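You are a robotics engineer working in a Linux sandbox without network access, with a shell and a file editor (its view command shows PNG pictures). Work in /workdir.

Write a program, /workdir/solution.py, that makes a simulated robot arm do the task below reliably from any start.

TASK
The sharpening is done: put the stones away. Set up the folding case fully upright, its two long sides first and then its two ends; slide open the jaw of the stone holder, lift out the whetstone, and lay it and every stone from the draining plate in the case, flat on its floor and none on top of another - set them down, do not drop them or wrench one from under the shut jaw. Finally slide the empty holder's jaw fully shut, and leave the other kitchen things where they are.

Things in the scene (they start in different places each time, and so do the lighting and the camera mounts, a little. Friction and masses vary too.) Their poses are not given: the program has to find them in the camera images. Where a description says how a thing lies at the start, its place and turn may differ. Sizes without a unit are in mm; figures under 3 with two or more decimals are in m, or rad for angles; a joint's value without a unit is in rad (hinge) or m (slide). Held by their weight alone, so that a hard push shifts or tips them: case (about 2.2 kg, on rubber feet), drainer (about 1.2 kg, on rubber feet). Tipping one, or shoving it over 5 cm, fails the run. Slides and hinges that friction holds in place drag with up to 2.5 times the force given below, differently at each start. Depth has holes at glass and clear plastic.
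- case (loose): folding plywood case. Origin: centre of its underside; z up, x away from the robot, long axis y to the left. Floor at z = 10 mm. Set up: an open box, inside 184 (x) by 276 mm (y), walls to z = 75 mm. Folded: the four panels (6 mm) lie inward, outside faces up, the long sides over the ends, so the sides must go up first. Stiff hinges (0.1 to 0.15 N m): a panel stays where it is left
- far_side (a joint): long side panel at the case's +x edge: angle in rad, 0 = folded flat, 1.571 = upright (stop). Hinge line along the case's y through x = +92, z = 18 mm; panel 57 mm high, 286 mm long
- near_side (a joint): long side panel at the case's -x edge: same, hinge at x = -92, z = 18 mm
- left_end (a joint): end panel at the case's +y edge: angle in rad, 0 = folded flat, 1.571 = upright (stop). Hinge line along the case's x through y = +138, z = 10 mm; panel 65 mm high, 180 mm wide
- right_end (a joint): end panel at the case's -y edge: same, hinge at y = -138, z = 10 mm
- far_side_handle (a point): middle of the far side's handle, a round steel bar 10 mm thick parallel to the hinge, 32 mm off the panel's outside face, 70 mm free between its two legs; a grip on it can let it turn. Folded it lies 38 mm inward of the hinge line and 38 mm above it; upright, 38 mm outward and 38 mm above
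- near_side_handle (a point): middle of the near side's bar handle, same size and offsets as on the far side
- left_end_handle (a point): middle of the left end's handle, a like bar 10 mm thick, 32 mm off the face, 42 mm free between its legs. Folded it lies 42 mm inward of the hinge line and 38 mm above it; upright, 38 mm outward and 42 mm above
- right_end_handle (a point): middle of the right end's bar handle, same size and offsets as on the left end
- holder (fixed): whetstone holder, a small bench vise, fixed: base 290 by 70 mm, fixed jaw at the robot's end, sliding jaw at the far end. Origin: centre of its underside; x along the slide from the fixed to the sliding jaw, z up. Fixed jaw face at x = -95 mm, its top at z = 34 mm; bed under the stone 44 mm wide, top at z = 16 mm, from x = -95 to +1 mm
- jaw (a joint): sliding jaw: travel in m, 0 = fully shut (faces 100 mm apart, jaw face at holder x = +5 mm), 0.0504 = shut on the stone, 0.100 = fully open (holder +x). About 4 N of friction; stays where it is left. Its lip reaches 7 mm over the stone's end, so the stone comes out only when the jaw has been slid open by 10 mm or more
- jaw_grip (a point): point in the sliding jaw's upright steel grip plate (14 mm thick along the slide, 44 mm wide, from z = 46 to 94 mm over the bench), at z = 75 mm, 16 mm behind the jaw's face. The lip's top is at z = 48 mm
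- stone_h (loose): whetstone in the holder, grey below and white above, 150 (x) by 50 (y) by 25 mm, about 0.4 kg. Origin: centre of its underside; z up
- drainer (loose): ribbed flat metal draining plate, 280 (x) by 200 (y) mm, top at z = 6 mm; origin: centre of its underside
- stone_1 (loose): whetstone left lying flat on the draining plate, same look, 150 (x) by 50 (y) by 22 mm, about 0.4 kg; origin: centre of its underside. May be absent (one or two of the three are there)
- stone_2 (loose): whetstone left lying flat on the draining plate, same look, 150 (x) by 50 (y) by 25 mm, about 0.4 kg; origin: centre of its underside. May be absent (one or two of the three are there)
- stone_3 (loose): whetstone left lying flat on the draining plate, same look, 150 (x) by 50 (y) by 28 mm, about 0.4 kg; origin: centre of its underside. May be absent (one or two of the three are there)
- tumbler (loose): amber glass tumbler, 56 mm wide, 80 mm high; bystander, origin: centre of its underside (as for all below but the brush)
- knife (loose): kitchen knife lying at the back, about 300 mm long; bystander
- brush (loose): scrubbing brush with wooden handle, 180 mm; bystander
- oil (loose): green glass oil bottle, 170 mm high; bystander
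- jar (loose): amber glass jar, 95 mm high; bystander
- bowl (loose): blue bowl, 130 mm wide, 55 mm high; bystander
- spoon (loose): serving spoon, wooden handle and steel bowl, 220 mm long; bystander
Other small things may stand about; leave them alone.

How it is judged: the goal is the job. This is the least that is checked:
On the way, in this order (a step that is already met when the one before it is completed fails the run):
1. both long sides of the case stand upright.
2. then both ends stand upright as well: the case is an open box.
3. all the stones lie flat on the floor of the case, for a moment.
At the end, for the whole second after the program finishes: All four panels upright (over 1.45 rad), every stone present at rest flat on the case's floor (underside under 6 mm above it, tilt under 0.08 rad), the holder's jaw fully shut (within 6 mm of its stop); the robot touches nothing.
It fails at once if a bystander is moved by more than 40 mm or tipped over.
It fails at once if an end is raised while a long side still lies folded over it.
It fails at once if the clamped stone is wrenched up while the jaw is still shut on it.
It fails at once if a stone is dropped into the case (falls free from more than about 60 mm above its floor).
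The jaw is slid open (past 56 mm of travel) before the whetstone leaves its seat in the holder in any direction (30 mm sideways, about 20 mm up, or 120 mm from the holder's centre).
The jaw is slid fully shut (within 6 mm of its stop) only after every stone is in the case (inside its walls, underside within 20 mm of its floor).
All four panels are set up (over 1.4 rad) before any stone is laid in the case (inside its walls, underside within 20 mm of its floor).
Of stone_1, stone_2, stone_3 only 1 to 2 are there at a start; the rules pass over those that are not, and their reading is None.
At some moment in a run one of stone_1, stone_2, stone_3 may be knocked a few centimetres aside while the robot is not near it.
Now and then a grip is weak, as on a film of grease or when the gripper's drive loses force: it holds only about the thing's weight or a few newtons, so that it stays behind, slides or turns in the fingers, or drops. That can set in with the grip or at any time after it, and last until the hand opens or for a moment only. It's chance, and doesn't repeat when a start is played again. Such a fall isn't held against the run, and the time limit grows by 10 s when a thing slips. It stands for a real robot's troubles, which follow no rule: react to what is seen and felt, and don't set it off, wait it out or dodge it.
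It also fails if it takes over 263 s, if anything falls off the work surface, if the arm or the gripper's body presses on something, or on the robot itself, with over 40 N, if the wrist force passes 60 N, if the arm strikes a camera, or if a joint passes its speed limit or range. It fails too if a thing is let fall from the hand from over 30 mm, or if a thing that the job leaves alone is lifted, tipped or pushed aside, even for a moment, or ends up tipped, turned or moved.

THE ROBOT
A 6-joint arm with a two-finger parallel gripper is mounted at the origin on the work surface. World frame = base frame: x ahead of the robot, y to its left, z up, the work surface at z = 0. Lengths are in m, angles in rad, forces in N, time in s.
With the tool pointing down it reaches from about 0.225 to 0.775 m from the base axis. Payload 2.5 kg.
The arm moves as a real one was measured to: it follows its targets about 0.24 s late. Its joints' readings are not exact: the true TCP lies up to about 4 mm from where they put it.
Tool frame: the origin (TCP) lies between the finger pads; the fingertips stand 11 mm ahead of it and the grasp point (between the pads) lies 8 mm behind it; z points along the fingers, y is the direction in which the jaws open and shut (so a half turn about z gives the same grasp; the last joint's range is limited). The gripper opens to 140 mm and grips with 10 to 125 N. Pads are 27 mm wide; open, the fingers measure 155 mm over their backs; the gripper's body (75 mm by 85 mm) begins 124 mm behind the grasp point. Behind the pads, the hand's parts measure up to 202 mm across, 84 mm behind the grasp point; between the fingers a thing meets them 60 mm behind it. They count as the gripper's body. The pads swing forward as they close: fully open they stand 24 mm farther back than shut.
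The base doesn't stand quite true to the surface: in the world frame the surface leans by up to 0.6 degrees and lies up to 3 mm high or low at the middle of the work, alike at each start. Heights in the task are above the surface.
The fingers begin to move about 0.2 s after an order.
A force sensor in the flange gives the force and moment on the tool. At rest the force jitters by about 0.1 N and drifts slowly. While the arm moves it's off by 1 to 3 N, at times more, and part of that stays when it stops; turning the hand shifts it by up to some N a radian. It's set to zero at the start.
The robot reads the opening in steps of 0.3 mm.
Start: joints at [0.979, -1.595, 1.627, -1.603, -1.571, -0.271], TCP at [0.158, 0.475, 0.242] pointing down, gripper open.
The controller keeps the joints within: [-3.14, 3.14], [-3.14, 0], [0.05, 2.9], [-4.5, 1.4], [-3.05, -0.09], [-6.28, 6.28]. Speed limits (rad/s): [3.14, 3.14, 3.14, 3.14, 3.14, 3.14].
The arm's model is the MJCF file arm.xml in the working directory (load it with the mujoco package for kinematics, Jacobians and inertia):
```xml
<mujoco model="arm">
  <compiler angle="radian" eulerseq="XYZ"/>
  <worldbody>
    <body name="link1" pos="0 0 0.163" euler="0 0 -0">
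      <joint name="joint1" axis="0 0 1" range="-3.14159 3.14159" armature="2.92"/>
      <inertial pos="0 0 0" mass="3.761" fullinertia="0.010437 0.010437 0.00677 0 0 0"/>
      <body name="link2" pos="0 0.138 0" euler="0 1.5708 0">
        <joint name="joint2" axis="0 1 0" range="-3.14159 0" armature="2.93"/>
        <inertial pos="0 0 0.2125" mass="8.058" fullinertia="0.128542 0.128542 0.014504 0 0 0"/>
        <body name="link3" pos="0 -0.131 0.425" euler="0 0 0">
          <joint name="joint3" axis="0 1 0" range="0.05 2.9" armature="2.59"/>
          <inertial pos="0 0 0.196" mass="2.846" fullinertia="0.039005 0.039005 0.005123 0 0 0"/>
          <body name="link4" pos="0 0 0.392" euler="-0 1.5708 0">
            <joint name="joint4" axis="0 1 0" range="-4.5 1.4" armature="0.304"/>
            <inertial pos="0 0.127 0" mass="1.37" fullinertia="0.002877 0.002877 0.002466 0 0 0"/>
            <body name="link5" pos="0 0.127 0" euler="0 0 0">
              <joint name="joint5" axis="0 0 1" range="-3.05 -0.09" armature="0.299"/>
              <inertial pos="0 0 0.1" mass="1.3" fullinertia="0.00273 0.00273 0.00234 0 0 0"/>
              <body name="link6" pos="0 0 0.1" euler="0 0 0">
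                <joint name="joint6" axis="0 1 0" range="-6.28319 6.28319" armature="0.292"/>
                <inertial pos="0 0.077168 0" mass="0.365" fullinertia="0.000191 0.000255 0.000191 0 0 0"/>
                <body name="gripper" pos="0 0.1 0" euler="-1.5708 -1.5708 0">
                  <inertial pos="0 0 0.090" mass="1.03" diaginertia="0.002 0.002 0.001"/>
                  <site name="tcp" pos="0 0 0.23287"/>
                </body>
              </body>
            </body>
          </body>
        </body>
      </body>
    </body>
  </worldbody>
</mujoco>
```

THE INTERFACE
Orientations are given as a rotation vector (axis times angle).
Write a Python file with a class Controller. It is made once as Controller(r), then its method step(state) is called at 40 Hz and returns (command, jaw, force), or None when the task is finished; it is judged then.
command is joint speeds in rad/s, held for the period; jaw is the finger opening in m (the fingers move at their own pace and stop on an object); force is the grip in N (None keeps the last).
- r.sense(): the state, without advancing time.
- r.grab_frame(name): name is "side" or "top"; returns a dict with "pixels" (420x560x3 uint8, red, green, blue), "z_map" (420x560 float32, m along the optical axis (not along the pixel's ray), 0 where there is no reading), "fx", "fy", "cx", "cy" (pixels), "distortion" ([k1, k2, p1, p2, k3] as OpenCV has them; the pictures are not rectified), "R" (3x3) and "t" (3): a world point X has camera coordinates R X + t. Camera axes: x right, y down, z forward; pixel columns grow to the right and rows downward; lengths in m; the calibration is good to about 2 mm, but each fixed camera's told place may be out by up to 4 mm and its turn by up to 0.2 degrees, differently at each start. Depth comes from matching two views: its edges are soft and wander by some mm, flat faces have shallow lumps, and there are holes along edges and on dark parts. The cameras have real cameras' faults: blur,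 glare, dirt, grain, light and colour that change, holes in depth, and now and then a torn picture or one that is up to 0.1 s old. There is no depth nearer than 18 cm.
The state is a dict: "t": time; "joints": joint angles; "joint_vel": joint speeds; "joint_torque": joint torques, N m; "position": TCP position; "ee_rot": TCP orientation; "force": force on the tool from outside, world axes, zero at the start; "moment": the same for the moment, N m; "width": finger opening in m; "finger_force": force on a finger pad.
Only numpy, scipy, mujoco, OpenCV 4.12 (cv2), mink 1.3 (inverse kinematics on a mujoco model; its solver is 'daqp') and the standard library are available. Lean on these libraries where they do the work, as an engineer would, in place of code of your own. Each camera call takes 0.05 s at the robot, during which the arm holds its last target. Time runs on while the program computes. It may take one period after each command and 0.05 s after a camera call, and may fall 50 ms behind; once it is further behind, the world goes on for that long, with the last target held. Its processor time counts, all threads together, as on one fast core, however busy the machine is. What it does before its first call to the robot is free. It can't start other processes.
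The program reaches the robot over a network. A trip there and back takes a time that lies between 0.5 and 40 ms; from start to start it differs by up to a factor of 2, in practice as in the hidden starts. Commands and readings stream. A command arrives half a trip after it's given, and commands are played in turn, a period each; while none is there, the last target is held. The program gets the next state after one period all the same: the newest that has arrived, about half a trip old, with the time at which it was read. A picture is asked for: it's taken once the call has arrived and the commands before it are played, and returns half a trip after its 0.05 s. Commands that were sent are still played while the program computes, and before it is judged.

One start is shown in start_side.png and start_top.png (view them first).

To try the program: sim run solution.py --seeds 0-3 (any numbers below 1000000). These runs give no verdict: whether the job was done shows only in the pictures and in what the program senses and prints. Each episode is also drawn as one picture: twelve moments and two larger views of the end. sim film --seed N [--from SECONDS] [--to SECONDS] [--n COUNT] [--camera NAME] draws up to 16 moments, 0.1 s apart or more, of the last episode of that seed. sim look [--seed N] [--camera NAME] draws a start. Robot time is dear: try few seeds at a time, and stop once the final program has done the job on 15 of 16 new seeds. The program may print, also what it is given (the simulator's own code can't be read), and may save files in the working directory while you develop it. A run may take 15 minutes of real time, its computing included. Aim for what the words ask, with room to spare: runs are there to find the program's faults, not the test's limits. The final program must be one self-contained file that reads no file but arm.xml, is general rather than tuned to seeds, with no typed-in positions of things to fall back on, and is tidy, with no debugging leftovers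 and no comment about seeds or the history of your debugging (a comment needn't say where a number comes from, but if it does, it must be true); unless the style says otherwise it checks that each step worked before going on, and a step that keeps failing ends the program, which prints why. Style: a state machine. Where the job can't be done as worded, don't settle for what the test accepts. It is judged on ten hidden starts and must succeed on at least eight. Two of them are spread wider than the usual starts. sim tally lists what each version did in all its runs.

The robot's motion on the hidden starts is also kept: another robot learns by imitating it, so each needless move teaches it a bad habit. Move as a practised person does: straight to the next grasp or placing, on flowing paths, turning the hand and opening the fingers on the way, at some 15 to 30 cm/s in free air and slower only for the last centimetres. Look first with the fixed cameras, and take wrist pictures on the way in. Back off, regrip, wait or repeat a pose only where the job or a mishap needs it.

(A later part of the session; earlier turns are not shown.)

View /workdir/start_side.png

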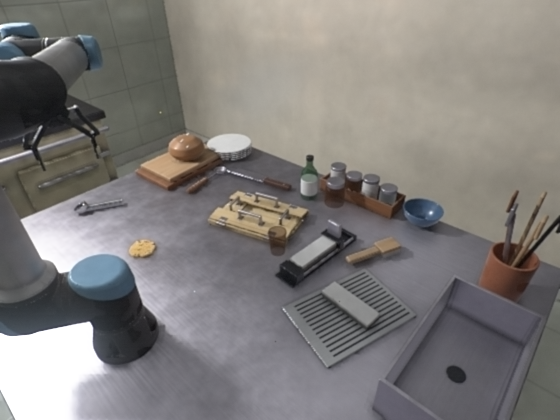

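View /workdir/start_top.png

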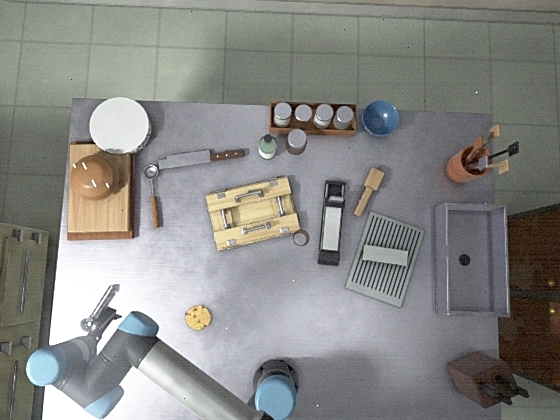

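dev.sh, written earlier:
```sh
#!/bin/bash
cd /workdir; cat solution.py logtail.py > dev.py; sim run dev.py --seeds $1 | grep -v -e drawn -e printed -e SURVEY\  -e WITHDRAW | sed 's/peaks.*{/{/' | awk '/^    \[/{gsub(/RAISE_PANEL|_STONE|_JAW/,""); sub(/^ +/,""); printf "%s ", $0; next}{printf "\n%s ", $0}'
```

```bash
cd /workdir && cat -n solution.py | sed -n 1,520p
```

```bash
cd /workdir && cat -n solution.py | sed -n '520,$p'; ls; cat dev.sh pl.py logtail.py
```

```text
     1	"""Set up the folding case, stow the whetstones in it and shut the stone holder.
     2	
     3	Scene finds things in the two fixed cameras, Arm moves and feels, and Controller is the
     4	state machine. Poses are (x, y, z, yaw) in the bench frame, whose z = 0 is the work surface.
     5	"""
     6	import math
     7	from collections import Counter, deque
     8	from dataclasses import dataclass
     9	from enum import Enum, auto
    10	
    11	import cv2
    12	import mink
    13	import mujoco
    14	import numpy as np
    15	from scipy.spatial.transform import Rotation
    16	
    17	cv2.setNumThreads(1)
    18	
    19	DT = 0.025
    20	UP = np.array([0.0, 0.0, 1.0])
    21	
    22	CASE_FLOOR, CASE_RIM, CASE_HALF_INSIDE = 0.010, 0.075, np.array([0.092, 0.138])
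    23	HOLDER_BED, HOLDER_HALF = 0.016, np.array([0.145, 0.035])
    24	DRAINER_TOP, GLASS_HEIGHT = 0.006, 0.08
    25	STONE_HALF, STONE_THICK = np.array([0.075, 0.025]), 0.025
    26	
    27	
    28	def turn(yaw):
    29	    c, s = math.cos(yaw), math.sin(yaw)
    30	    return np.array([[c, -s, 0.0], [s, c, 0.0], [0.0, 0.0, 1.0]])
    31	
    32	
    33	def heading(yaw):
    34	    return np.array([math.cos(yaw), math.sin(yaw), 0.0])
    35	
    36	
    37	def nearest_half_turn(yaw, to):
    38	    return yaw + math.pi * round((to - yaw) / math.pi)
    39	
    40	
    41	@dataclass
    42	class Thing:
    43	    """A frame lying level on or over the bench."""
    44	    origin: np.ndarray
    45	    yaw: float
    46	
    47	    def point(self, local):
    48	        return self.origin + np.asarray(local) @ turn(self.yaw).T
    49	
    50	    def local(self, point):
    51	        return (point - self.origin) @ turn(self.yaw)
    52	
    53	    def covers(self, points, half):
    54	        """Whether points lie over a rectangle of these half sizes about the origin."""
    55	        return (abs(self.local(points)[..., :2]) < half).all(-1)
    56	
    57	
    58	# ------------------------------------------------------------------ seeing
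    59	
    60	CELL = 0.005
    61	MAP_MIN, MAP_SHAPE = np.array([0.05, -0.75]), (180, 300)
    62	MID_BENCH = np.array([0.5, 0.0, 0.0])
    63	
    64	
    65	def rectangle(x0, x1, y0, y1, z):
    66	    corners = [(x0, y0, z), (x1, y0, z), (x1, y1, z), (x0, y1, z)]
    67	    return [(corners[i - 1], corners[i]) for i in range(4)]
    68	
    69	
    70	def outline(segments, step=0.006):
    71	    """Points along straight edges, and the edge's direction at each."""
    72	    points, directions = [], []
    73	    for a, b in np.array(segments):
    74	        length = np.linalg.norm(b - a)
    75	        n = round(length / step)
    76	        points.append(a + (b - a) * ((np.arange(n) + 0.5) / n)[:, None])
    77	        directions.append(np.tile((b - a) / length, (n, 1)))
    78	    return np.vstack(points), np.vstack(directions)
    79	
    80	
    81	def patch(half_x, half_y):
    82	    """Points about 5 mm apart on a level rectangle."""
    83	    xs, ys = (np.linspace(-half, half, round(half / 0.0025) + 1) for half in (half_x, half_y))
    84	    return np.array([(x, y, 0.0) for x in xs for y in ys])
    85	
    86	
    87	# Reliefs are blocks (x0, x1, y0, y1, top) as the soft depth pictures show them.
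    88	FOLDED_HALF = [(-0.09, 0.09, 0.073, 0.138, 0.018), (0.035, 0.096, -0.143, 0.143, 0.026),
    89	               (0.047, 0.061, -0.045, 0.045, 0.05), (-0.03, 0.03, 0.089, 0.103, 0.04)]
    90	CASE_RELIEF = [(-0.098, 0.098, -0.144, 0.144, 0.01)] + [
    91	    block for x0, x1, y0, y1, z in FOLDED_HALF for block in ((x0, x1, y0, y1, z), (-x1, -x0, -y1, -y0, z))]
    92	HOLDER_RELIEF = [(-0.145, 0.145, -0.035, 0.035, 0.012), (-0.13, -0.095, -0.033, 0.033, 0.034),
    93	                 (-0.095, 0.055, -0.025, 0.025, 0.041), (0.05, 0.09, -0.033, 0.033, 0.046),
    94	                 (0.063, 0.08, -0.022, 0.022, 0.08)]
    95	STONE_RELIEF = [(-0.075, 0.075, -0.025, 0.025, 0.025)]
    96	CASE_EDGES = outline(rectangle(0.035, 0.092, -0.143, 0.143, 0.024)
    97	                     + rectangle(-0.092, -0.035, -0.143, 0.143, 0.024))
    98	HOLDER_EDGES = outline(rectangle(-0.095, 0.048, -0.025, 0.025, 0.041)
    99	                       + rectangle(-0.145, 0.145, -0.035, 0.035, 0.008))
   100	STONE_EDGES = outline(rectangle(-0.075, 0.075, -0.025, 0.025, 0.0))
   101	STONE_FACE, STONE_WHOLE, SLOT_AREA = patch(0.063, 0.015), patch(0.075, 0.025), patch(0.06, 0.037)
   102	# What stands on the bench once the case is set up and the holder is open, painted in this order.
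   103	OPEN_CASE = [(-0.14, 0.14, -0.05, 0.05, 0.062), (-0.036, 0.036, -0.186, 0.186, 0.058),
   104	             (-0.106, 0.106, -0.152, 0.152, CASE_RIM), (-0.088, 0.088, -0.134, 0.134, CASE_FLOOR)]
   105	OPEN_HOLDER = [(-0.095, 0.07, -0.045, 0.045, HOLDER_BED), (0.07, 0.115, -0.035, 0.035, 0.094)]
   106	
   107	
   108	class Camera:
   109	    """One fixed camera and its latest averaged pictures."""
   110	
   111	    def __init__(self, robot, name, count):
   112	        self.robot, self.name = robot, name
   113	        frame = self.grab(count)
   114	        self.K = np.array([[frame["fx"], 0, frame["cx"]], [0, frame["fy"], frame["cy"]], [0, 0, 1.0]])
   115	        self.distortion = np.asarray(frame["distortion"], float)
   116	        self.R = np.array(frame["R"], float)
   117	        self.centre = -self.R.T @ frame["t"]
   118	        rows, cols = self.depth.shape
   119	        pixels = np.dstack(np.meshgrid(np.arange(cols), np.arange(rows))).astype(np.float32)
   120	        flat = cv2.undistortPoints(pixels.reshape(-1, 1, 2), self.K, self.distortion)
   121	        self.rays = np.dstack([flat.reshape(rows, cols, 2), np.ones((rows, cols), np.float32)])
   122	
   123	    def grab(self, count):
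   124	        frames = [self.robot.grab_frame(self.name) for _ in range(count)]
   125	        depths = np.stack([f["z_map"] for f in frames])
   126	        self.depth = depths.sum(0) / np.maximum((depths > 0).sum(0), 1).astype(np.float32)
   127	        self.image = np.mean([f["pixels"] for f in frames], 0, dtype=np.float32)
   128	        soft = cv2.GaussianBlur(np.log(self.image + 12), (0, 0), 0.7)
   129	        self.slopes = [cv2.Sobel(soft, cv2.CV_32F, *order, scale=1 / 8) for order in ((1, 0), (0, 1))]
   130	        # Haze and glare flatten every edge, so an edge counts against the picture's own strong ones.
   131	        self.fair_edge = 0.5 * np.percentile(np.linalg.norm(np.hypot(*self.slopes)[::3, ::3], axis=-1), 93)
   132	        return frames[-1]
   133	
   134	    def cloud(self):
   135	        seen = self.depth > 0
   136	        return (self.rays[seen] * self.depth[seen, None]) @ self.R + self.centre
   137	
   138	    def height_map(self):
   139	        """Heights of the bench's cells, and how well each is seen, 0 to 1."""
   140	        points = self.cloud()
   141	        cells = cell_of(points)
   142	        ok = (cells >= 0).all(1) & (cells < MAP_SHAPE).all(1) & (points[:, 2] > -0.03) & (points[:, 2] < 0.19)
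   143	        index = np.ravel_multi_index(cells[ok].T, MAP_SHAPE)
   144	        hits, total = (np.bincount(index, z, math.prod(MAP_SHAPE)).reshape(MAP_SHAPE) for z in (None, points[ok, 2]))
   145	        total, weight = (cv2.GaussianBlur(a.astype(np.float32), (0, 0), 0.7)
   146	                         for a in (total / np.maximum(hits, 1), hits > 0))
   147	        return total / np.maximum(weight, 1e-3), weight
   148	
   149	    def project(self, points):
   150	        inside = (points - self.centre) @ self.R.T
   151	        flat = inside[..., :2] / inside[..., 2:]
   152	        r2 = (flat ** 2).sum(-1, keepdims=True)
   153	        k1, k2, _, _, k3 = self.distortion
   154	        flat = flat * (1 + r2 * (k1 + r2 * (k2 + r2 * k3)))
   155	        return (flat * self.K.diagonal()[:2] + self.K[:2, 2]).astype(np.float32)
   156	
   157	    def depths(self, depth, points):
   158	        return cv2.remap(depth, self.project(points[None]), None, cv2.INTER_NEAREST)[0]
   159	
   160	    def colours(self, points):
   161	        return cv2.remap(self.image, self.project(points[None]), None, cv2.INTER_LINEAR)[0]
   162	
   163	    def bench_plane(self):
   164	        """Slopes along x and y, and height at MID_BENCH, of the work surface."""
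   165	        p = self.cloud()[::5] - MID_BENCH
   166	        p = p[(abs(p) < (0.33, 0.55, 0.025)).all(1)]
   167	        basis = np.c_[p[:, :2], np.ones(len(p))]
   168	        keep = np.ones(len(p), bool)
   169	        for band in (0.012, 0.008, 0.006, 0.006, 0.006):
   170	            plane = np.linalg.lstsq(basis[keep], p[keep, 2], rcond=None)[0]
   171	            keep = abs(basis @ plane - p[:, 2]) < band
   172	        return plane
   173	
   174	    def fit_edges(self, edges, guess, shift=0.012, swing=0.1):
   175	        """Move a guess until its edges lie on the picture's. Returns it and its support, 0 to 1."""
   176	        points, directions = edges
   177	        best = guess
   178	        for part, n in ((4, 4), (12, 3), (30, 2)):
   179	            steps = np.arange(-n, n + 1) / part
   180	            moves = np.stack(np.meshgrid(steps * shift, steps * shift, [0.0]), -1).reshape(-1, 1, 3)
   181	            start, support = best, -1.0
   182	            for yaw in start.yaw + steps * swing:
   183	                placed = Thing(start.origin, yaw).point(points)
   184	                along = self.project(placed + 0.002 * directions @ turn(yaw).T) - self.project(placed)
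   185	                along /= np.linalg.norm(along, axis=1, keepdims=True)
   186	                pixels = self.project(placed + moves)
   187	                gx, gy = (cv2.remap(s, pixels, None, cv2.INTER_LINEAR) for s in self.slopes)
   188	                contrast = np.linalg.norm(gx * along[:, 1:] - gy * along[:, :1], axis=-1)
   189	                scores = (contrast / (contrast + self.fair_edge)).mean(1)
   190	                if scores.max() > support:
   191	                    best, support = Thing(start.origin + moves[scores.argmax(), 0], yaw), scores.max()
   192	        return best, support
   193	
   194	
   195	def lean(plane):
   196	    return Rotation.from_rotvec([plane[1], -plane[0], 0.0]).as_matrix()
   197	
   198	
   199	def cell_of(points):
   200	    return np.round((points[..., :2] - MAP_MIN) / CELL).astype(int)
   201	
   202	
   203	def sample(heights, points):
   204	    cells = np.clip(cell_of(points), 0, np.array(MAP_SHAPE) - 1)
   205	    return heights[cells[..., 0], cells[..., 1]]
   206	
   207	
   208	def paint(heights, points, blocks):
   209	    """Draw blocks into a height map whose cells lie at these points of the blocks' frame."""
   210	    for x0, x1, y0, y1, top in blocks:
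   211	        heights[((points[..., :2] >= (x0, y0)) & (points[..., :2] <= (x1, y1))).all(-1)] = top
   212	
   213	
   214	def find_relief(heights, blocks, yaws, count, margin=0.015):
   215	    """The best matches of a relief in a height map: (Thing, misfit), 0 exact, 1 no better than flat."""
   216	    corners = np.array(blocks)
   217	    low, high = corners[:, [0, 2]].min(0) - margin, corners[:, [1, 3]].max(0) + margin
   218	    n = int(np.hypot(*high) / CELL) + 1
   219	    grid = np.stack(np.mgrid[-n:n + 1, -n:n + 1], -1) * CELL
   220	    misfits = []
   221	    for yaw in yaws:
   222	        local = grid @ turn(yaw)[:2, :2]
   223	        shape = np.zeros(local.shape[:2], np.float32)
   224	        paint(shape, local, blocks)
   225	        window = ((local >= low) & (local <= high)).all(-1).astype(np.float32)
   226	        window /= window.sum()
   227	        shape = cv2.GaussianBlur(shape, (0, 0), 1.0)
   228	        shape -= (shape * window).sum()
   229	        mean, square, product = (cv2.filter2D(a, -1, kernel) for a, kernel in (
   230	            (heights, window), (heights ** 2, window), (heights, shape * window)))
   231	        misfits.append(1 + (square - mean ** 2 - 2 * product) / (shape ** 2 * window).sum())
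   232	    misfit, which = np.min(misfits, 0).astype(np.float32), np.argmin(misfits, 0)
   233	    found = []
   234	    for _ in range(count):
   235	        i, j = np.unravel_index(misfit.argmin(), misfit.shape)
   236	        found.append((Thing(np.r_[MAP_MIN + CELL * np.array([i, j]), 0.0], yaws[which[i, j]]), misfit[i, j]))
   237	        cv2.circle(misfit, (int(j), int(i)), round(0.04 / CELL), 9.0, -1)
   238	    return found
   239	
   240	
   241	class Scene:
   242	    """Both cameras, levelled to one bench frame, and what they show."""
   243	
   244	    def __init__(self, robot):
   245	        self.top, self.side = self.cameras = [Camera(robot, name, 3) for name in ("top", "side")]
   246	        planes = [camera.bench_plane() for camera in self.cameras]
   247	        common = np.mean(planes, 0)
   248	        self.bench_R = lean(common)
   249	        # The cameras err in height by more than the bench can, so their figure counts only in part.
   250	        self.bench_t = MID_BENCH + UP * np.clip(0.4 * common[2], -0.003, 0.003) - self.bench_R @ MID_BENCH
   251	        for camera, plane in zip(self.cameras, planes):
   252	            height = (camera.centre - MID_BENCH - UP * plane[2]) @ lean(plane)[:, 2]
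   253	            camera.centre = np.r_[((camera.centre - self.bench_t) @ self.bench_R)[:2], height]
   254	            camera.R = camera.R @ lean(plane)
   255	        self.heights = self.map_heights()
   256	        self.ground = np.zeros(MAP_SHAPE, np.float32)   # heights of everything but the stones
   257	
   258	    def look(self, count):
   259	        for camera in self.cameras:
   260	            camera.grab(count)
   261	        self.heights = self.map_heights()
   262	
   263	    def map_heights(self):
   264	        """Both cameras' heights merged; where they disagree, the side one is seeing a wall or under something."""
   265	        (top, top_weight), (side, side_weight) = (camera.height_map() for camera in self.cameras)
   266	        side_weight[(abs(top - side) > 0.02) & (top_weight > 0.4)] = 0.0
   267	        return (top * top_weight + side * side_weight) / np.maximum(top_weight + side_weight, 0.15)
   268	
   269	    def learn_ground(self, case, holder, stones):
   270	        """Keep the bench as it will be with the case set up, the holder open and the stones gone."""
   271	        cells = np.dstack([*(np.indices(MAP_SHAPE) * CELL + MAP_MIN[:, None, None]), np.zeros(MAP_SHAPE)])
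   272	        self.ground = self.heights.copy()
   273	        for stone in stones:
   274	            self.ground[stone.covers(cells, STONE_HALF + 0.015)] = DRAINER_TOP
   275	        paint(self.ground, holder.local(cells), OPEN_HOLDER)
   276	        paint(self.ground, case.local(cells), OPEN_CASE)
   277	        glass = self.find_glass(cells)
   278	        self.ground[glass] = np.maximum(self.ground[glass], GLASS_HEIGHT)
   279	
   280	    def find_glass(self, cells):
   281	        """Cells under glassware, which shows as a ring of depth holes from above and a solid hole from the side."""
   282	        def holes(camera, z):
   283	            return cv2.remap((camera.depth == 0).astype(np.float32), camera.project(cells + z * UP), None,
   284	                             cv2.INTER_LINEAR)
   285	
   286	        def circle(radius, thickness):
   287	            return cv2.circle(np.zeros((15, 15), np.float32), (7, 7), round(radius / CELL), 1, thickness)
   288	
   289	        ring, disc = circle(0.025, 1), circle(0.02, -1)
   290	        above = cv2.filter2D(holes(self.top, 0.06), -1, ring / ring.sum())
   291	        beside = cv2.filter2D(np.mean([holes(self.side, z) for z in (0.015, 0.04, 0.065)], 0), -1, disc / disc.sum())
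   292	        return cv2.dilate((above * beside > 0.45).astype(np.uint8), circle(0.03, -1).astype(np.uint8)) > 0
   293	
   294	    def tallest(self, a, b, radius):
   295	        """Height of the tallest thing within a radius of the line from a to b."""
   296	        lane = np.zeros(MAP_SHAPE, np.uint8)
   297	        cv2.line(lane, cell_of(a)[::-1].tolist(), cell_of(b)[::-1].tolist(), 1, round(2 * radius / CELL))
   298	        return float(self.ground[lane > 0].max(initial=0.0))
   299	
   300	    def find(self, relief, edges):
   301	        """The one thing in view with this relief, or None."""
   302	        heights = np.clip(self.heights, -0.01, 0.1)
   303	        (guess, misfit), = find_relief(heights, relief, np.radians(np.arange(-90, 90, 6)), 1)
   304	        return self.top.fit_edges(edges, guess)[0] if misfit < 0.38 else None
   305	
   306	    def find_stones(self, ignore=lambda point: False):
   307	        """Stones, clearest first, each with its origin in the middle of its top face."""
   308	        # Whatever rises from the known ground is scaled to a stone's thickness, however high it lies.
   309	        rise = self.heights - self.ground
   310	        risen = self.heights * np.clip(rise / 0.012, 0.0, 1.0)
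   311	        risen *= STONE_THICK / np.maximum(cv2.dilate(risen, np.ones((7, 7), np.uint8)), STONE_THICK)
   312	        stones = []
   313	        for guess, misfit in find_relief(risen, STONE_RELIEF, np.radians(np.arange(-90, 90, 10)), 12):
   314	            face = guess.point(STONE_FACE)
   315	            guess.origin[2] = np.median(sample(self.heights, face))
   316	            if (misfit > 0.75 or np.median(sample(rise, face)) < 0.014 or ignore(guess.origin)
   317	                    or any(stone.covers(guess.origin, STONE_HALF) for stone in stones)):
   318	                continue
   319	            stone, support = self.top.fit_edges(STONE_EDGES, guess, swing=0.14)
   320	            colour = np.median(self.top.colours(stone.point(STONE_FACE)), 0) + 5
   321	            tint = max(np.ptp(colour) / colour.mean() - 0.1, 0.0)
   322	            if support - 0.5 * misfit - tint > 0.45:
   323	                stones.append(stone)
   324	        return stones
   325	
   326	    def slope_of(self, stone):
   327	        """How steeply a stone rises along its length."""
   328	        return np.polyfit(STONE_FACE[:, 0], sample(self.heights, stone.point(STONE_FACE)), 1)[0]
   329	
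   330	    def has_moved(self, stone):
   331	        """Whether a fresh side picture sees past where a stone lay at the last look."""
   332	        points = stone.point(STONE_WHOLE)
   333	        before = self.side.depths(self.side.depth, points)
   334	        sunk = self.side.depths(self.side.robot.grab_frame("side")["z_map"], points) - before
   335	        return np.mean((before > 0) & (sunk > 0.016) & (sunk < 0.08)) > 0.11
   336	
   337	    def is_taken(self, slot):
   338	        """Whether a fresh top picture shows something of a stone's height in a slot of the case."""
   339	        points = slot.point(SLOT_AREA)
   340	        depths = self.top.depths(self.top.robot.grab_frame("top")["z_map"], points)
   341	        heights = self.top.centre[2] + (points[:, 2] - self.top.centre[2]) * depths / (
   342	            (points - self.top.centre) @ self.top.R[2])
   343	        return np.mean((heights > CASE_FLOOR + 0.016) & (heights < CASE_RIM)) > 0.07
   344	
   345	
   346	# ------------------------------------------------------------------ moving and feeling
   347	
   348	FREE, SLOW, GENTLE, CREEP = 0.28, 0.06, 0.026, 0.013   # m/s
   349	ACCELERATION = 0.8
   350	YAW_LEVER = 0.16     # metres of path that a radian of hand turn counts for
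   351	LEAD = 0.13          # the part of the arm's lag that commanding ahead cancels, s
   352	ARCH = 0.026         # extra height of a crossing, which leaves room to round its corners
   353	TIP = 0.011          # shut fingertips ahead of the TCP
   354	FINGER = 0.0075      # thickness of a finger
   355	LIGHT_GRIP = 10.0    # N
   356	GIVE = 0.0004        # how fast the hand yields to a force, m/s per N
   357	
   358	
   359	def rounded(points, speeds):
   360	    """Samples of a polyline of poses with rounded corners, and the speed limit at each."""
   361	    samples, limits = [points[0]], [speeds[0]]
   362	
   363	    def length(v):
   364	        return np.linalg.norm(v * (1, 1, 1, YAW_LEVER))
   365	
   366	    def cut(v):
   367	        return v * min(0.5, (0.08 if v[:2].any() else ARCH + 0.009) / length(v))
   368	
   369	    def add(end, speed, corner=None):
   370	        start = samples[-1]
   371	        corner = (start + end) / 2 if corner is None else corner
   372	        n = math.ceil((length(corner - start) + length(end - corner)) / 0.001 - 1e-6)
   373	        for u in np.arange(1, n + 1) / max(n, 1):
   374	            samples.append((1 - u) ** 2 * start + 2 * u * (1 - u) * corner + u ** 2 * end)
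   375	            limits.append(speed)
   376	
   377	    for i in range(1, len(points) - 1):
   378	        back, ahead = points[i - 1] - points[i], points[i + 1] - points[i]
   379	        if back @ ahead < -0.999 * np.linalg.norm(back) * np.linalg.norm(ahead):
   380	            add(points[i], speeds[i - 1])
   381	        else:
   382	            add(points[i] + cut(back), speeds[i - 1])
   383	            add(points[i] + cut(ahead), max(speeds[i - 1], speeds[i]), points[i])
   384	    add(points[-1], speeds[-1])
   385	    return np.array(samples), np.array(limits)
   386	
   387	
   388	def timed(samples, limits):
   389	    """Poses, one a period, along a sampled path within the speed and acceleration limits."""
   390	    steps = np.diff(samples, axis=0) * (1, 1, 1, YAW_LEVER)
   391	    ds = np.maximum(np.linalg.norm(steps, axis=1), 1e-9)
   392	    bend = np.linalg.norm(np.diff(steps / ds[:, None], axis=0), axis=1) / np.maximum(ds[1:], 5e-4)
   393	    speed = np.r_[0, np.minimum(limits[1:-1], np.sqrt(1.5 * ACCELERATION / (bend + 1e-6))), 0]
   394	    for i in range(len(ds)):
   395	        speed[i + 1] = min(speed[i + 1], math.sqrt(speed[i] ** 2 + 2 * ACCELERATION * ds[i]))
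   396	    for i in reversed(range(len(ds))):
   397	        speed[i] = min(speed[i], math.sqrt(speed[i + 1] ** 2 + 2 * ACCELERATION * ds[i]))
   398	    times = np.r_[0, np.cumsum(2 * ds / np.maximum(speed[1:] + speed[:-1], 0.01))]
   399	    ticks = np.arange(-3 * DT, times[-1] + 4 * DT, DT)
   400	    return np.stack([np.convolve(np.interp(ticks, times, c), np.ones(4) / 4, "valid") for c in samples.T], 1)
   401	
   402	
   403	class Arm:
   404	    """Steers the downward hand by its fingertips; a pose's yaw is the way the fingers open.
   405	
   406	    Its motions are generators that set the pose and yield once a period.
   407	    """
   408	
   409	    def __init__(self, model, state, bench_R, bench_t):
   410	        self.ik = mink.Configuration(model, np.array(state["joints"], float))
   411	        self.task = mink.FrameTask("tcp", "site", position_cost=1.0, orientation_cost=0.3)
   412	        self.limits = [mink.ConfigurationLimit(model)]
   413	        self.bench_R, self.bench_t = bench_R, bench_t.copy()
   414	        self.sent = self.ik.q
   415	        self.jaw, self.grip = state["width"], LIGHT_GRIP
   416	        self.forces, self.zero = deque(maxlen=4), np.zeros(3)
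   417	        self.read(state)
   418	        hand = Rotation.from_rotvec(state["ee_rot"]).as_matrix()
   419	        fingers = hand[:, 1] @ bench_R
   420	        self.pose = np.r_[self.tip, math.atan2(fingers[1], fingers[0])]
   421	        self.home, self.last_pose, self.stride = self.pose.copy(), self.pose.copy(), np.zeros(4)
   422	        self.off_level = Rotation.from_matrix(hand @ self.hand_rotation().T).as_rotvec()
   423	
   424	    def hand_rotation(self):
   425	        fingers = heading(self.pose[3])
   426	        return self.bench_R @ np.column_stack([np.cross(UP, fingers), fingers, -UP])
   427	
   428	    def read(self, state):
   429	        self.width = state["width"]
   430	        self.tip = (state["position"] - self.bench_t) @ self.bench_R - UP * TIP
   431	        self.forces.append(state["force"] @ self.bench_R)
   432	
   433	    def command(self):
   434	        """Joint speeds that follow the pose, with the finger opening and the grip."""
   435	        self.stride, self.last_pose = self.pose - self.last_pose, self.pose.copy()
   436	        self.off_level *= 0.9
   437	        self.task.set_target(mink.SE3.from_rotation_and_translation(
   438	            mink.SO3.exp(self.off_level) @ mink.SO3.from_matrix(self.hand_rotation()),
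   439	            self.bench_R @ (self.pose[:3] + UP * TIP) + self.bench_t))
   440	        before = self.ik.q
   441	        for _ in range(2):
   442	            velocity = mink.solve_ik(self.ik, [self.task], DT, "daqp", damping=1e-5, limits=self.limits)
   443	            self.ik.integrate_inplace(velocity, DT)
   444	        speeds = (self.ik.q + (self.ik.q - before) * LEAD / DT - self.sent) / DT
   445	        speeds /= max(1.0, abs(speeds).max() / 2.6)
   446	        self.sent = self.sent + speeds * DT
   447	        return speeds, self.jaw, self.grip
   448	
   449	    @property
   450	    def force(self):
   451	        return self.forces[-1] - self.zero
   452	
   453	    def tare(self):
   454	        self.zero = np.mean(self.forces, 0)
   455	
   456	    def correct(self, error):
   457	        """Take note that things are felt this far from where they are seen."""
   458	        self.bench_t += self.bench_R @ error
   459	        self.tip -= error
   460	        self.pose[:3] -= error
   461	        self.last_pose[:3] -= error
   462	
   463	    def facing(self, yaw):
   464	        """Of the hand's two ways to take up a yaw, the nearer, unless that winds up the wrist."""
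   465	        yaw = nearest_half_turn(yaw, self.pose[3])
   466	        wound = yaw - self.home[3]
   467	        return yaw - math.copysign(math.pi, wound) if abs(wound) > 4.0 else yaw
   468	
   469	    def plan(self, legs):
   470	        """Poses, one a period, along legs (pose, speed)."""
   471	        points, speeds = [self.pose.copy()], []
   472	        for pose, speed in legs:
   473	            if np.linalg.norm(pose - points[-1]) > 1e-4:
   474	                points.append(pose)
   475	                speeds.append(speed)
   476	        return timed(*rounded(points, speeds)) if speeds else points
   477	
   478	    @staticmethod
   479	    def hop(start, goal, clear):
   480	        """Legs from start to goal that cross over everything lower than clear."""
   481	        if np.linalg.norm(goal[:2] - start[:2]) < 0.012 and abs(goal[3] - start[3]) < 0.1:
   482	            return [(goal, FREE)]
   483	        top = max(clear, goal[2]) + ARCH
   484	        rise = [(np.r_[start[:2], top, start[3]], FREE)] if start[2] < top else []
   485	        return rise + [(np.r_[goal[:2], top, goal[3]], FREE), (goal, FREE)]
   486	
   487	    def move(self, legs):
   488	        for self.pose in self.plan(legs):
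   489	            yield
   490	
   491	    def wait(self, seconds):
   492	        for _ in range(round(seconds / DT)):
   493	            yield
   494	
   495	    def halt(self):
   496	        """Stop at once, against whatever was touched."""
   497	        self.pose = np.r_[self.tip, self.pose[3]]
   498	        yield
   499	
   500	    def brake(self):
   501	        """Stop smoothly in free air."""
   502	        for stride in np.outer(np.linspace(0.85, 0, 7), self.stride):
   503	            self.pose = self.last_pose + stride
   504	            yield
   505	
   506	    def reach(self, point, yaw, opening, clear, spoilt=None):
   507	        """Bring the open fingers down around a thing. Returns whether they got there untouched.
   508	
   509	        spoilt is asked once, as the hand comes over the thing, and can call the reach off.
   510	        """
   511	        goal = np.r_[point, self.facing(yaw)]
   512	        above = goal + (0, 0, 0.022, 0)
   513	        if np.linalg.norm(point[:2] - self.pose[:2]) < 0.012:
   514	            yield from self.release(opening)
   515	            above[2] = min(above[2], max(self.pose[2], goal[2]))
   516	        feeling = False
   517	        for pose in self.plan(self.hop(self.pose, above, clear) + [(goal, SLOW)]):
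   518	            if self.pose[2] > clear - 0.01:
   519	                self.jaw = opening
   520	            if spoilt and np.linalg.norm(pose[:2] - point[:2]) < 0.05:
```

```text
   520	            if spoilt and np.linalg.norm(pose[:2] - point[:2]) < 0.05:
   521	                if spoilt():
   522	                    yield from self.brake()
   523	                    return False
   524	                spoilt = None
   525	            if not feeling:
   526	                self.tare()
   527	                feeling = np.linalg.norm(pose[:2] - point[:2]) < 0.001 and self.tip[2] < point[2] + 0.04
   528	            elif self.force[2] > 8:
   529	                yield from self.halt()
   530	                yield from self.move([(self.pose + (0, 0, 0.01, 0), SLOW)])
   531	                return False
   532	            self.pose = pose
   533	            yield
   534	        return True
   535	
   536	    def pinch(self, thickness, grip, rate=0.08):
   537	        """Shut the fingers lightly on a thing, centre the hand on it, then grip.
   538	
   539	        Returns where the thing was first felt, or None if it is not held.
   540	        """
   541	        axis = heading(self.pose[3])
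   542	        self.grip, opening, first, shut = LIGHT_GRIP, self.width, None, 0
   543	        for k in range(round(2.5 / DT)):
   544	            self.jaw = max(self.jaw - rate * DT, 0.0)
   545	            if k * DT < 0.2:
   546	                self.tare()
   547	            push, play = self.force @ axis, (self.width - thickness) / 2
   548	            if play > 0.001 and abs(push) > 2 and self.width < opening - 0.001:
   549	                if first is None:
   550	                    first = self.tip + axis * math.copysign(play, push)
   551	                aim = self.tip + axis * math.copysign(0.7 * play, push)
   552	                self.pose[:3] += axis * np.clip((aim - self.pose[:3]) @ axis, -0.08 * DT, 0.08 * DT)
   553	            elif play <= 0.001:
   554	                self.pose[:3] += axis * np.clip(push, -12, 12) * GIVE * DT
   555	                self.grip, shut = grip, shut + 1
   556	            if shut > 4:
   557	                break
   558	            yield
   559	        self.jaw = 0.0
   560	        if abs(self.width - thickness) > 0.004:
   561	            return None
   562	        return self.tip.copy() if first is None else first
   563	
   564	    def release(self, opening):
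   565	        self.jaw = opening
   566	        for _ in range(round(1.0 / DT)):
   567	            if self.width > opening - 0.008:
   568	                break
   569	            yield
   570	
   571	
   572	# ------------------------------------------------------------------ the job
   573	
   574	BAR, PLATE = 0.010, 0.014                # thickness of a handle and of the jaw's grip plate
   575	SIDE_AJAR = 0.08                         # the folded sides do not lie quite flat
   576	PLATE_X, PLATE_Z = 0.021, 0.066          # where the plate is held, with the jaw shut
   577	JAW_ON_STONE, JAW_OPEN = 0.0504, 0.076
   578	SLOT_PITCH = 0.075                       # between the places for stones along the case
   579	SLOT_OPENING = 0.064
   580	MAX_SETBACKS = 5
   581	
   582	
   583	class State(Enum):
   584	    SURVEY = auto()
   585	    RAISE_PANEL = auto()
   586	    OPEN_JAW = auto()
   587	    CHOOSE_STONE = auto()
   588	    PICK_STONE = auto()
   589	    PLACE_STONE = auto()
   590	    LOOK_AGAIN = auto()
   591	    SHUT_JAW = auto()
   592	    WITHDRAW = auto()
   593	    DONE = auto()
   594	
   595	
   596	class Setback(Exception):
   597	    """A step did not work; the machine goes on in the given state, or else repeats the step."""
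   598	
   599	    def __init__(self, why, state=None):
   600	        super().__init__(why)
   601	        self.state = state
   602	
   603	
   604	@dataclass
   605	class Panel:
   606	    name: str
   607	    facing: float     # outward direction in the case's frame
   608	    hinge: tuple      # distance from the case's middle, and height
   609	    along: float      # the handle's distance from the hinge, up the panel
   610	    angle: float = 0.0
   611	
   612	    def handle(self, angle):
   613	        """The handle's distance from the case's middle, and its height."""
   614	        c, s = math.cos(angle), math.sin(angle)
   615	        return np.array([self.hinge[0] - self.along * c + 0.038 * s, self.hinge[1] + self.along * s + 0.038 * c])
   616	
   617	
   618	@dataclass
   619	class Grasp:
   620	    stone: Thing
   621	    point: np.ndarray
   622	    opening: float
   623	    underside: float   # height of the stone's underside at the grasp
   624	    room: float        # the narrower of the gaps beside the stone
   625	
   626	
   627	class Controller:
   628	    """The state machine: each state is the generator method of its name, and returns the next state."""
   629	
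   630	    def __init__(self, r):
   631	        self.robot = r
   632	        self.model = mujoco.MjModel.from_xml_path("arm.xml")
   633	        self.scene = self.arm = self.case = self.holder = self.grasp = None
   634	        self.panels = [Panel("near side", math.pi, (0.092, 0.018), 0.038, SIDE_AJAR),
   635	                       Panel("far side", 0.0, (0.092, 0.018), 0.038, SIDE_AJAR),
   636	                       Panel("left end", math.pi / 2, (0.138, 0.010), 0.042),
   637	                       Panel("right end", -math.pi / 2, (0.138, 0.010), 0.042)]
   638	        self.raised = 0
   639	        self.travel, self.holder_felt = JAW_ON_STONE, False
   640	        self.stone_count, self.loose, self.stowed = 0, [], []
   641	        self.setbacks = Counter()
   642	        self.state = State.SURVEY
   643	        self.machine = self.run()
   644	
   645	    def step(self, state):
   646	        if self.arm:
   647	            self.arm.read(state)
   648	        next(self.machine, None)
   649	        return None if self.state is State.DONE else self.arm.command()
   650	
   651	    def run(self):
   652	        while self.state is not State.DONE:
   653	            try:
   654	                self.state = yield from getattr(self, self.state.name.lower())()
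   655	            except Setback as setback:
   656	                self.setbacks[self.stage()] += 1
   657	                print(f"{self.state.name}: {setback}")
   658	                if self.setbacks[self.stage()] > MAX_SETBACKS:
   659	                    print(f"Giving up, {self.state.name} keeps failing: {setback}")
   660	                    self.state = State.DONE
   661	                else:
   662	                    self.state = setback.state or self.state
   663	
   664	    def stage(self):
   665	        return self.state, self.raised, len(self.stowed)
   666	
   667	    def clearance(self, goal, radius=0.055):
   668	        """A height that clears everything on the way to a goal."""
   669	        return max(self.scene.tallest(self.arm.pose, goal, radius), GLASS_HEIGHT) + 0.01
   670	
   671	    def survey(self):
   672	        scene = self.scene = Scene(self.robot)
   673	        self.case = scene.find(CASE_RELIEF, CASE_EDGES)
   674	        self.holder = scene.find(HOLDER_RELIEF, HOLDER_EDGES)
   675	        if self.case is None or self.holder is None:
   676	            raise Setback("the case or the holder is not to be seen")
   677	        stones = scene.find_stones(lambda point: point[2] > 0.045 or self.case.covers(point, CASE_HALF_INSIDE + 0.02)
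   678	                                   or self.holder.covers(point, HOLDER_HALF))[:2]
   679	        if not stones:
   680	            raise Setback("no stone is to be seen on the draining plate")
   681	        self.stone_count = len(stones) + 1
   682	        scene.learn_ground(self.case, self.holder, stones)
   683	        self.arm = Arm(self.model, self.robot.sense(), scene.bench_R, scene.bench_t)
   684	        yield
   685	        return State.RAISE_PANEL
   686	
   687	    # ---- the case
   688	
   689	    def raise_panel(self):
   690	        arm, case, panel = self.arm, self.case, self.panels[self.raised]
   691	        yaw = case.yaw + panel.facing
   692	        out = heading(yaw)
   693	        point = case.origin + panel.handle(panel.angle) @ [out, UP] - 0.018 * UP
   694	        first = self.raised % 2 == 0   # of two facing panels, the first is found by sight alone
   695	        opening = 0.034
   696	        if panel.angle < 0.5:
   697	            opening = (0.044 if first else 0.034) + 0.01 * self.setbacks[self.stage()]
   698	        if not (yield from arm.reach(point, yaw, opening, self.clearance(point))):
   699	            raise Setback(f"the fingers struck the {panel.name}")
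   700	        felt = yield from arm.pinch(BAR, LIGHT_GRIP, 0.06 if first else 0.08)
   701	        if felt is None:
   702	            yield from arm.release(opening)
   703	            raise Setback(f"the {panel.name}'s handle is not between the fingers")
   704	        if first and panel.angle <= SIDE_AJAR:
   705	            arm.correct(out * ((felt - point) @ out))
   706	        upright = yield from self.swing(panel, out)
   707	        error = (arm.tip - case.origin) @ out - panel.handle(math.pi / 2)[0]
   708	        yield from arm.halt()
   709	        yield from arm.release(max(0.028, arm.width + 0.006))
   710	        if not upright:
   711	            raise Setback(f"the {panel.name} did not come up against its stop")
   712	        if not first and error < -0.005:
   713	            self.raised -= 1
   714	            raise Setback(f"the {panel.name} and the panel facing it stand too close to be upright")
   715	        case.origin += out * error
   716	        self.raised += 1
   717	        return State.RAISE_PANEL if self.raised < len(self.panels) else State.OPEN_JAW
   718	
   719	    def swing(self, panel, out):
   720	        """Draw the held handle along its arc, yielding across it. Returns whether the stop was felt."""
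   721	        arm, plane = self.arm, np.array([out, UP])
   722	        anchor = arm.pose[:3] - panel.handle(panel.angle) @ plane
   723	        angle, rate, give, drags = panel.angle, 0.0, 0.0, deque([8.0] * 20, maxlen=20)
   724	        while True:
   725	            rate = min(rate + 5 * DT, 1.5, max(0.28, 3.5 * (1.58 - angle)))
   726	            angle += rate * DT
   727	            radial = (panel.handle(angle) - panel.hinge) @ plane
   728	            radial /= np.linalg.norm(radial)
   729	            tangent = out * radial[2] - UP * (radial @ out)
   730	            give += np.clip(arm.force @ radial, -15, 15) * GIVE * DT
   731	            # The bar rolls on the pad that pushes it; rising with the roll keeps the case from being dragged.
   732	            if angle < 0.9:
   733	                anchor[2] += BAR / 2 * rate * DT
   734	            arm.pose = np.r_[anchor + panel.handle(angle) @ plane + give * radial, arm.pose[3]]
   735	            drag = -arm.force @ tangent
   736	            drags.append(drag)
   737	            # The hand runs behind its target, and the handle behind the hand if it prises the fingers apart.
   738	            prised = max(arm.width - BAR, 0.0) / 2
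   739	            panel.angle = float(np.clip(angle - LEAD * rate - prised / 0.045, 0.0, math.pi / 2))
   740	            if prised > 0.003 or arm.width < BAR / 2 or np.linalg.norm(arm.force) > 28 or angle > 1.8:
   741	                return False
   742	            if angle > 1.4 and drag > np.median(drags) + 6:
   743	                return True
   744	            yield
   745	
   746	    # ---- the holder
   747	
   748	    def plate_at(self, travel):
   749	        return self.holder.point((PLATE_X + travel, 0, PLATE_Z))
   750	
   751	    def hand_travel(self):
   752	        return self.holder.local(self.arm.tip)[0] - PLATE_X
   753	
   754	    def take_plate(self):
   755	        arm, point = self.arm, self.plate_at(self.travel)
   756	        opening = 0.042 + 0.008 * self.setbacks[self.stage()]
   757	        if not (yield from arm.reach(point, self.holder.yaw, opening, self.clearance(point))):
   758	            raise Setback("the fingers struck the holder's jaw")
   759	        felt = yield from arm.pinch(PLATE, 20)
   760	        if felt is None:
   761	            yield from arm.release(opening)
   762	            raise Setback("the jaw's grip plate is not between the fingers")
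   763	        if not self.holder_felt:
   764	            slide = heading(self.holder.yaw)
   765	            self.holder.origin += slide * ((felt - point) @ slide)
   766	            self.holder_felt = True
   767	
   768	    def open_jaw(self):
   769	        arm, holder = self.arm, self.holder
   770	        yield from self.take_plate()
   771	        yield from arm.move([(np.r_[self.plate_at(JAW_OPEN), arm.pose[3]], 0.1)])
   772	        prised = max(arm.width - PLATE, 0.0) / 2
   773	        yield from arm.release(max(0.034, arm.width + 0.01))
   774	        self.travel = self.hand_travel() - prised
   775	        if self.travel < JAW_OPEN - 0.008:
   776	            raise Setback("the jaw did not slide open")
   777	        stone = Thing(holder.point((-0.02, 0, HOLDER_BED + STONE_THICK)), holder.yaw)
   778	        self.grasp = Grasp(stone, stone.origin - 0.02 * UP, 0.076, HOLDER_BED, math.inf)
   779	        return State.PICK_STONE
   780	
   781	    def shut_jaw(self):
   782	        arm, slide = self.arm, heading(self.holder.yaw)
   783	        yield from self.take_plate()
   784	        legs = [(np.r_[self.plate_at(travel), arm.pose[3]], speed)
   785	                for travel, speed in ((0.012, 0.15), (0.004, GENTLE), (-0.01, CREEP)) if travel < self.hand_travel()]
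   786	        drags, stopped = deque([8.0] * 20, maxlen=20), False
   787	        for arm.pose in arm.plan(legs):
   788	            drags.append(arm.force @ slide)
   789	            stopped = drags[-1] > (np.median(drags) + 5 if self.hand_travel() < 0.012 else 25)
   790	            if stopped or arm.width > PLATE + 0.006:
   791	                break
   792	            yield
   793	        self.travel = self.hand_travel() + max(arm.width - PLATE, 0.0) / 2
   794	        yield from (arm.halt() if stopped else arm.brake())
   795	        yield from arm.release(max(0.036, arm.width + 0.01))
   796	        if not stopped or self.travel > 0.005:
   797	            raise Setback("the jaw did not come up against its stop")
   798	        return State.WITHDRAW
   799	
   800	    def withdraw(self):
   801	        yield from self.arm.move([(self.arm.pose + (0, 0, 0.08, 0), FREE)])
   802	        print(f"Done: the case is up, {len(self.stowed)} stones lie in it and the jaw is shut.")
   803	        return State.DONE
   804	
   805	    # ---- the stones
   806	
   807	    def in_case(self, point):
   808	        return self.case.covers(point, CASE_HALF_INSIDE)
   809	
   810	    def free_slots(self, stones):
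   811	        """Slots with room for a stone and the fingers beside these stones, in the order of filling."""
   812	        # The middle is filled first, so that a stone on one side of it cannot stray into the other slot.
   813	        order = (0, 1, -1) if self.stone_count == 3 else (0, -1, 1)
   814	        slots = [Thing(self.case.point((0, k * SLOT_PITCH, CASE_FLOOR + STONE_THICK)), self.case.yaw) for k in order]
   815	        return [slot for slot in slots if not any(
   816	            slot.covers(stone.point(STONE_WHOLE), half).any() for stone in stones
   817	            for half in (STONE_HALF + 0.005, (0.02, SLOT_OPENING / 2 + FINGER + 0.002)))]
   818	
   819	    def next_slot(self):
   820	        others = [stone for stone in self.loose if stone is not self.grasp.stone]
   821	        return (self.free_slots(self.stowed + others) or self.free_slots(self.stowed))[0]
   822	
   823	    def grasps(self, stone):
   824	        """Ways to take a stone across its width, each with the room that it leaves the fingers."""
   825	        others = [other for other in self.loose + self.stowed if other is not stone]
   826	        slope = self.scene.slope_of(stone)
   827	        resting = stone.origin[2] < 0.04
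   828	        rest_on = np.clip(np.median(sample(self.scene.ground, stone.point(STONE_FACE))), 0.002, DRAINER_TOP)
   829	        if self.in_case(stone.origin):
   830	            resting, rest_on = stone.origin[2] < 0.044, CASE_FLOOR
   831	        elif self.holder.covers(stone.origin, HOLDER_HALF):
   832	            resting, rest_on = stone.origin[2] < 0.046, HOLDER_BED
   833	        gaps = np.arange(0.001, 0.035, 0.001)
   834	        for along in np.linspace(-0.06, 0.06, 13):
   835	            top = stone.origin[2] + (0.0 if resting else slope * along)
   836	            z = max(top - 0.02, rest_on + 0.003, 0.007)
   837	            rooms = []
   838	            for side in (1, -1):
   839	                spots = stone.point([[(along + x, side * (STONE_HALF[1] + gap), 0.0) for x in (-0.016, 0, 0.016)]
   840	                                     for gap in gaps])
   841	                blocked = sample(self.scene.ground, spots) > z + 0.01
   842	                for other in others:
   843	                    blocked |= other.covers(spots, STONE_HALF) & (other.origin[2] > z - 0.005)
   844	                rooms.append(gaps[blocked.any(1)].min(initial=gaps[-1]))
   845	            left, right = np.clip((np.array(rooms) - FINGER) / 2, 0.002, 0.013)
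   846	            point = np.r_[stone.point((along, (left - right) / 2, 0.0))[:2], z]
   847	            yield Grasp(stone, point, 2 * STONE_HALF[1] + left + right,
   848	                        rest_on if resting else top - STONE_THICK, min(rooms))
   849	
   850	    def choose_stone(self):
   851	        if not self.loose:
   852	            if len(self.stowed) < self.stone_count:
   853	                raise Setback("a stone is out of sight or not lying flat", State.LOOK_AGAIN)
   854	            return State.SHUT_JAW
   855	        yield
   856	
   857	        def merit(grasp):
   858	            off_centre = abs(grasp.stone.local(grasp.point)[0])
   859	            on_top = grasp.stone.origin[2] > 0.046
   860	            return (min(grasp.room, 0.02) - 0.1 * off_centre + 0.01 * on_top + 0.01 * self.in_case(grasp.point)
   861	                    - 0.002 * np.linalg.norm(grasp.point - self.case.origin))
   862	
   863	        grasps = [grasp for stone in self.loose for grasp in self.grasps(stone) if grasp.room > FINGER + 0.004]
   864	        if not grasps:
   865	            raise Setback("there is no room for the fingers beside any stone", State.LOOK_AGAIN)
   866	        self.grasp = max(grasps, key=merit)
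   867	        return State.PICK_STONE
   868	
   869	    def pick_stone(self):
   870	        arm, grasp = self.arm, self.grasp
   871	        stone = grasp.stone
   872	
   873	        def disturbed():
   874	            watch_slot = len(self.stowed) > 1 and not self.case.covers(stone.origin, CASE_HALF_INSIDE + 0.1)
   875	            return self.scene.has_moved(stone) or watch_slot and self.scene.is_taken(self.next_slot())
   876	
   877	        if not (yield from arm.reach(grasp.point, stone.yaw + math.pi / 2, grasp.opening,
   878	                                     self.clearance(grasp.point), disturbed if self.loose else None)):
   879	            raise Setback("a stone is not where it was", State.LOOK_AGAIN)
   880	        # A light grip lets the stone slide in the fingers before a hard landing could overload the wrist.
   881	        grip = 18 + 700 * abs(stone.local(grasp.point)[0])
   882	        if (yield from arm.pinch(2 * STONE_HALF[1], grip)) is None:
   883	            yield from arm.release(grasp.opening)
   884	            raise Setback("the stone is not between the fingers", State.LOOK_AGAIN)
   885	        return State.PLACE_STONE
   886	
   887	    def place_stone(self):
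   888	        arm, grasp = self.arm, self.grasp
   889	        slot = self.next_slot()
   890	        start, yaw = arm.pose.copy(), arm.facing(slot.yaw + math.pi / 2)
   891	        overhang = (grasp.stone.origin - start[:3]) @ heading(start[3] + math.pi / 2)
   892	        hang = start[2] - grasp.underside
   893	        goal = np.r_[(slot.origin - overhang * heading(yaw + math.pi / 2))[:2], CASE_FLOOR + hang, yaw]
   894	        lift = start + (0, 0, 0.008, 0)
   895	        if self.holder.covers(start[:3], HOLDER_HALF):
   896	            lift[:3] += 0.004 * heading(self.holder.yaw)   # off the fixed jaw's face
   897	        clear = self.clearance(goal, 0.095 + abs(overhang)) + hang + 0.005
   898	        legs = [(lift, SLOW)] + arm.hop(lift, goal + (0, 0, 0.04, 0), clear) + [
   899	            (goal + (0, 0, z, 0), speed) for z, speed in ((0.018, SLOW), (0.006, GENTLE), (-0.009, CREEP))]
   900	        feeling = False
   901	        for pose in arm.plan(legs):
   902	            height = arm.tip[2] - goal[2]
   903	            if arm.width < 2 * STONE_HALF[1] - 0.008:
   904	                yield from arm.brake()
   905	                if np.linalg.norm(arm.tip[:2] - start[:2]) < 0.008 and arm.tip[2] < start[2] + 0.07:
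   906	                    raise Setback("the stone stayed behind", State.PICK_STONE)
   907	                raise Setback("the stone slipped from the fingers", State.LOOK_AGAIN)
   908	            if not feeling:
   909	                arm.tare()
   910	                feeling = np.linalg.norm(arm.tip[:2] - goal[:2]) < 0.003 and height < 0.04
   911	            elif arm.force[2] > (10 if height > 0.008 else 5):
   912	                break
   913	            arm.pose = pose
   914	            yield
   915	        felt_floor = arm.force[2] > 5 and -0.006 < height < 0.008
   916	        yield from arm.halt()
   917	        if not felt_floor:
   918	            yield from arm.release(SLOT_OPENING)
   919	            raise Setback("the stone did not come to rest at the height of the floor", State.LOOK_AGAIN)
   920	        self.stowed.append(slot)
   921	        self.loose = [stone for stone in self.loose if stone is not grasp.stone and self.in_case(stone.origin)]
   922	        missing = self.stone_count - len(self.stowed) - len(self.loose)
   923	        if missing > 0:   # look for the next stone while the fingers open
   924	            arm.jaw = SLOT_OPENING
   925	            yield
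   926	            self.scene.look(1)
   927	            self.loose += self.scene.find_stones(self.in_case)[:missing]
   928	            yield
   929	        yield from arm.release(SLOT_OPENING)
   930	        return State.CHOOSE_STONE
   931	
   932	    def look_again(self):
   933	        """After a mishap: draw the hand out of the cameras' way, and find every stone afresh."""
   934	        arm = self.arm
   935	        if self.setbacks[(State.CHOOSE_STONE, *self.stage()[1:])] > 1:
   936	            lookout = np.r_[arm.home[:3], arm.pose[3]]
   937	        else:
   938	            lookout = np.r_[0.27 * arm.pose[:2] / np.linalg.norm(arm.pose[:2]), 0.21, arm.pose[3]]
   939	        rise = np.r_[arm.pose[:2], max(arm.pose[2], self.clearance(lookout) + ARCH), arm.pose[3]]
   940	        yield from arm.move([(rise, FREE), (lookout, FREE)])
   941	        self.scene.look(3)
   942	        seen = self.scene.find_stones()
   943	        hidden = [old for old in self.stowed if not any(stone.covers(old.origin, STONE_HALF) for stone in seen)]
   944	        stones = (seen + hidden)[:self.stone_count]
   945	        self.stowed = [stone for stone in stones if self.in_case(stone.origin) and stone.origin[2] < 0.044
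   946	                       and self.in_case(stone.point(STONE_FACE)).all() and abs(self.scene.slope_of(stone)) < 0.12]
   947	        # A stone that fell into the case stays there unless it takes the room that the others need.
   948	        while self.stowed and len(self.free_slots(self.stowed)) < self.stone_count - len(self.stowed):
   949	            self.stowed.pop(np.argmin([len(self.free_slots([stone])) for stone in self.stowed]))
   950	        self.loose = [stone for stone in stones if not any(stone is other for other in self.stowed)]
   951	        return State.CHOOSE_STONE
arm.xml
cand.py
cap.py
coarse.pkl
data
dev.py
dev.sh
devinj.py
ends.py
f.png
ident.pkl
ident.py
inj.py
inj.sh
inj2.py
keep.py
lk.py
logs
logtail.py
looks
m.png
m2.png
off.py
per.py
pics
pl.py
pl2.py
probe.py
solution.py
sp.py
start_side.png
start_top.png
surv.py
util.py
v.py
withnotes.py
#!/bin/bash
cd /workdir; cat solution.py logtail.py > dev.py; sim run dev.py --seeds $1 | grep -v -e drawn -e printed -e SURVEY\  -e WITHDRAW | sed 's/peaks.*{/{/' | awk '/^    \[/{gsub(/RAISE_PANEL|_STONE|_JAW/,""); sub(/^ +/,""); printf "%s ", $0; next}{printf "\n%s ", $0}'
import pickle,numpy as np,sys
np.set_printoptions(precision=1,suppress=True,linewidth=200,floatmode='fixed',sign=' ')
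def ld(k):
    f=open('logs/%03d.pkl'%k,'rb'); L=[]
    try:
        while 1: L.append(pickle.load(f))
    except EOFError: return L
L=ld(int(sys.argv[1])); a,b=map(float,sys.argv[2:4]); n=int(sys.argv[4]) if len(sys.argv)>4 else 1
for r in [r for r in L if a<=r['t']<=b][::n]:
    print('%.2f'%r['t'],r['st'][:7],r['tip']*1000,(r['pose'][:3]-r['tip'])*1000,'F',r['F'],'M',r['M']*100,'w %.1f/%.0f pf %.1f'%(r['w']*1000,r['jaw']*1000,r['pf']),'' if r['dbg'] is None else ' '.join('%.2f'%x for x in r['dbg']))


import pickle, os
_C = Controller
class Controller(_C):
    def step(self, state):
        if not hasattr(self, 'L'):
            self.last=None; k=0
            while True:
                try: self.L=open('logs/%03d.pkl'%k,'xb'); break
                except FileExistsError: k+=1
            self.k=k; _ME[:]=[self]; print('log',k)
        self.dbg = None
        try:
            out = super().step(state)
        except Exception:
            import traceback; print(traceback.format_exc()); out=None
        a = self.arm
        key=(self.state,self.raised)
        if key != self.last:
            if self.last: print('[%.1f] %s' % (state['t'], self.last[0].name), ' '.join('%.2f'%x for x in getattr(self,'note',())))
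            self.last=key; self.note=()
        if a:
            pickle.dump(dict(t=state['t'], st=self.state.name, tip=a.tip.copy(), pose=a.pose.copy(), F=a.force.copy(), raw=state['force'], M=state['moment'], w=a.width, pf=state['finger_force'], jaw=a.jaw, dbg=self.dbg, q=state['joints'], grip=a.grip), self.L); self.L.flush()
        return out

_fs = Scene.find_stones
def _find(self, *a):
    out=_fs(self,*a); k=_ME[0].k; self.n=getattr(self,'n',0)+1
    d={k_:v for k_,v in self.__dict__.items() if k_ not in('top','side','cameras')}
    for n in('top','side'): d[n]={k_:v for k_,v in getattr(self,n).__dict__.items() if k_ not in('robot','rays','slopes')}
    d['found']=[(s.origin,s.yaw) for s in out]; c=_ME[0]; d['case']=(c.case.origin,c.case.yaw); d['holder']=(c.holder.origin,c.holder.yaw)
    pickle.dump(d,open('looks/%03d_%d.pkl'%(k,self.n),'wb')); return out
Scene.find_stones=_find
_ME=[]
```

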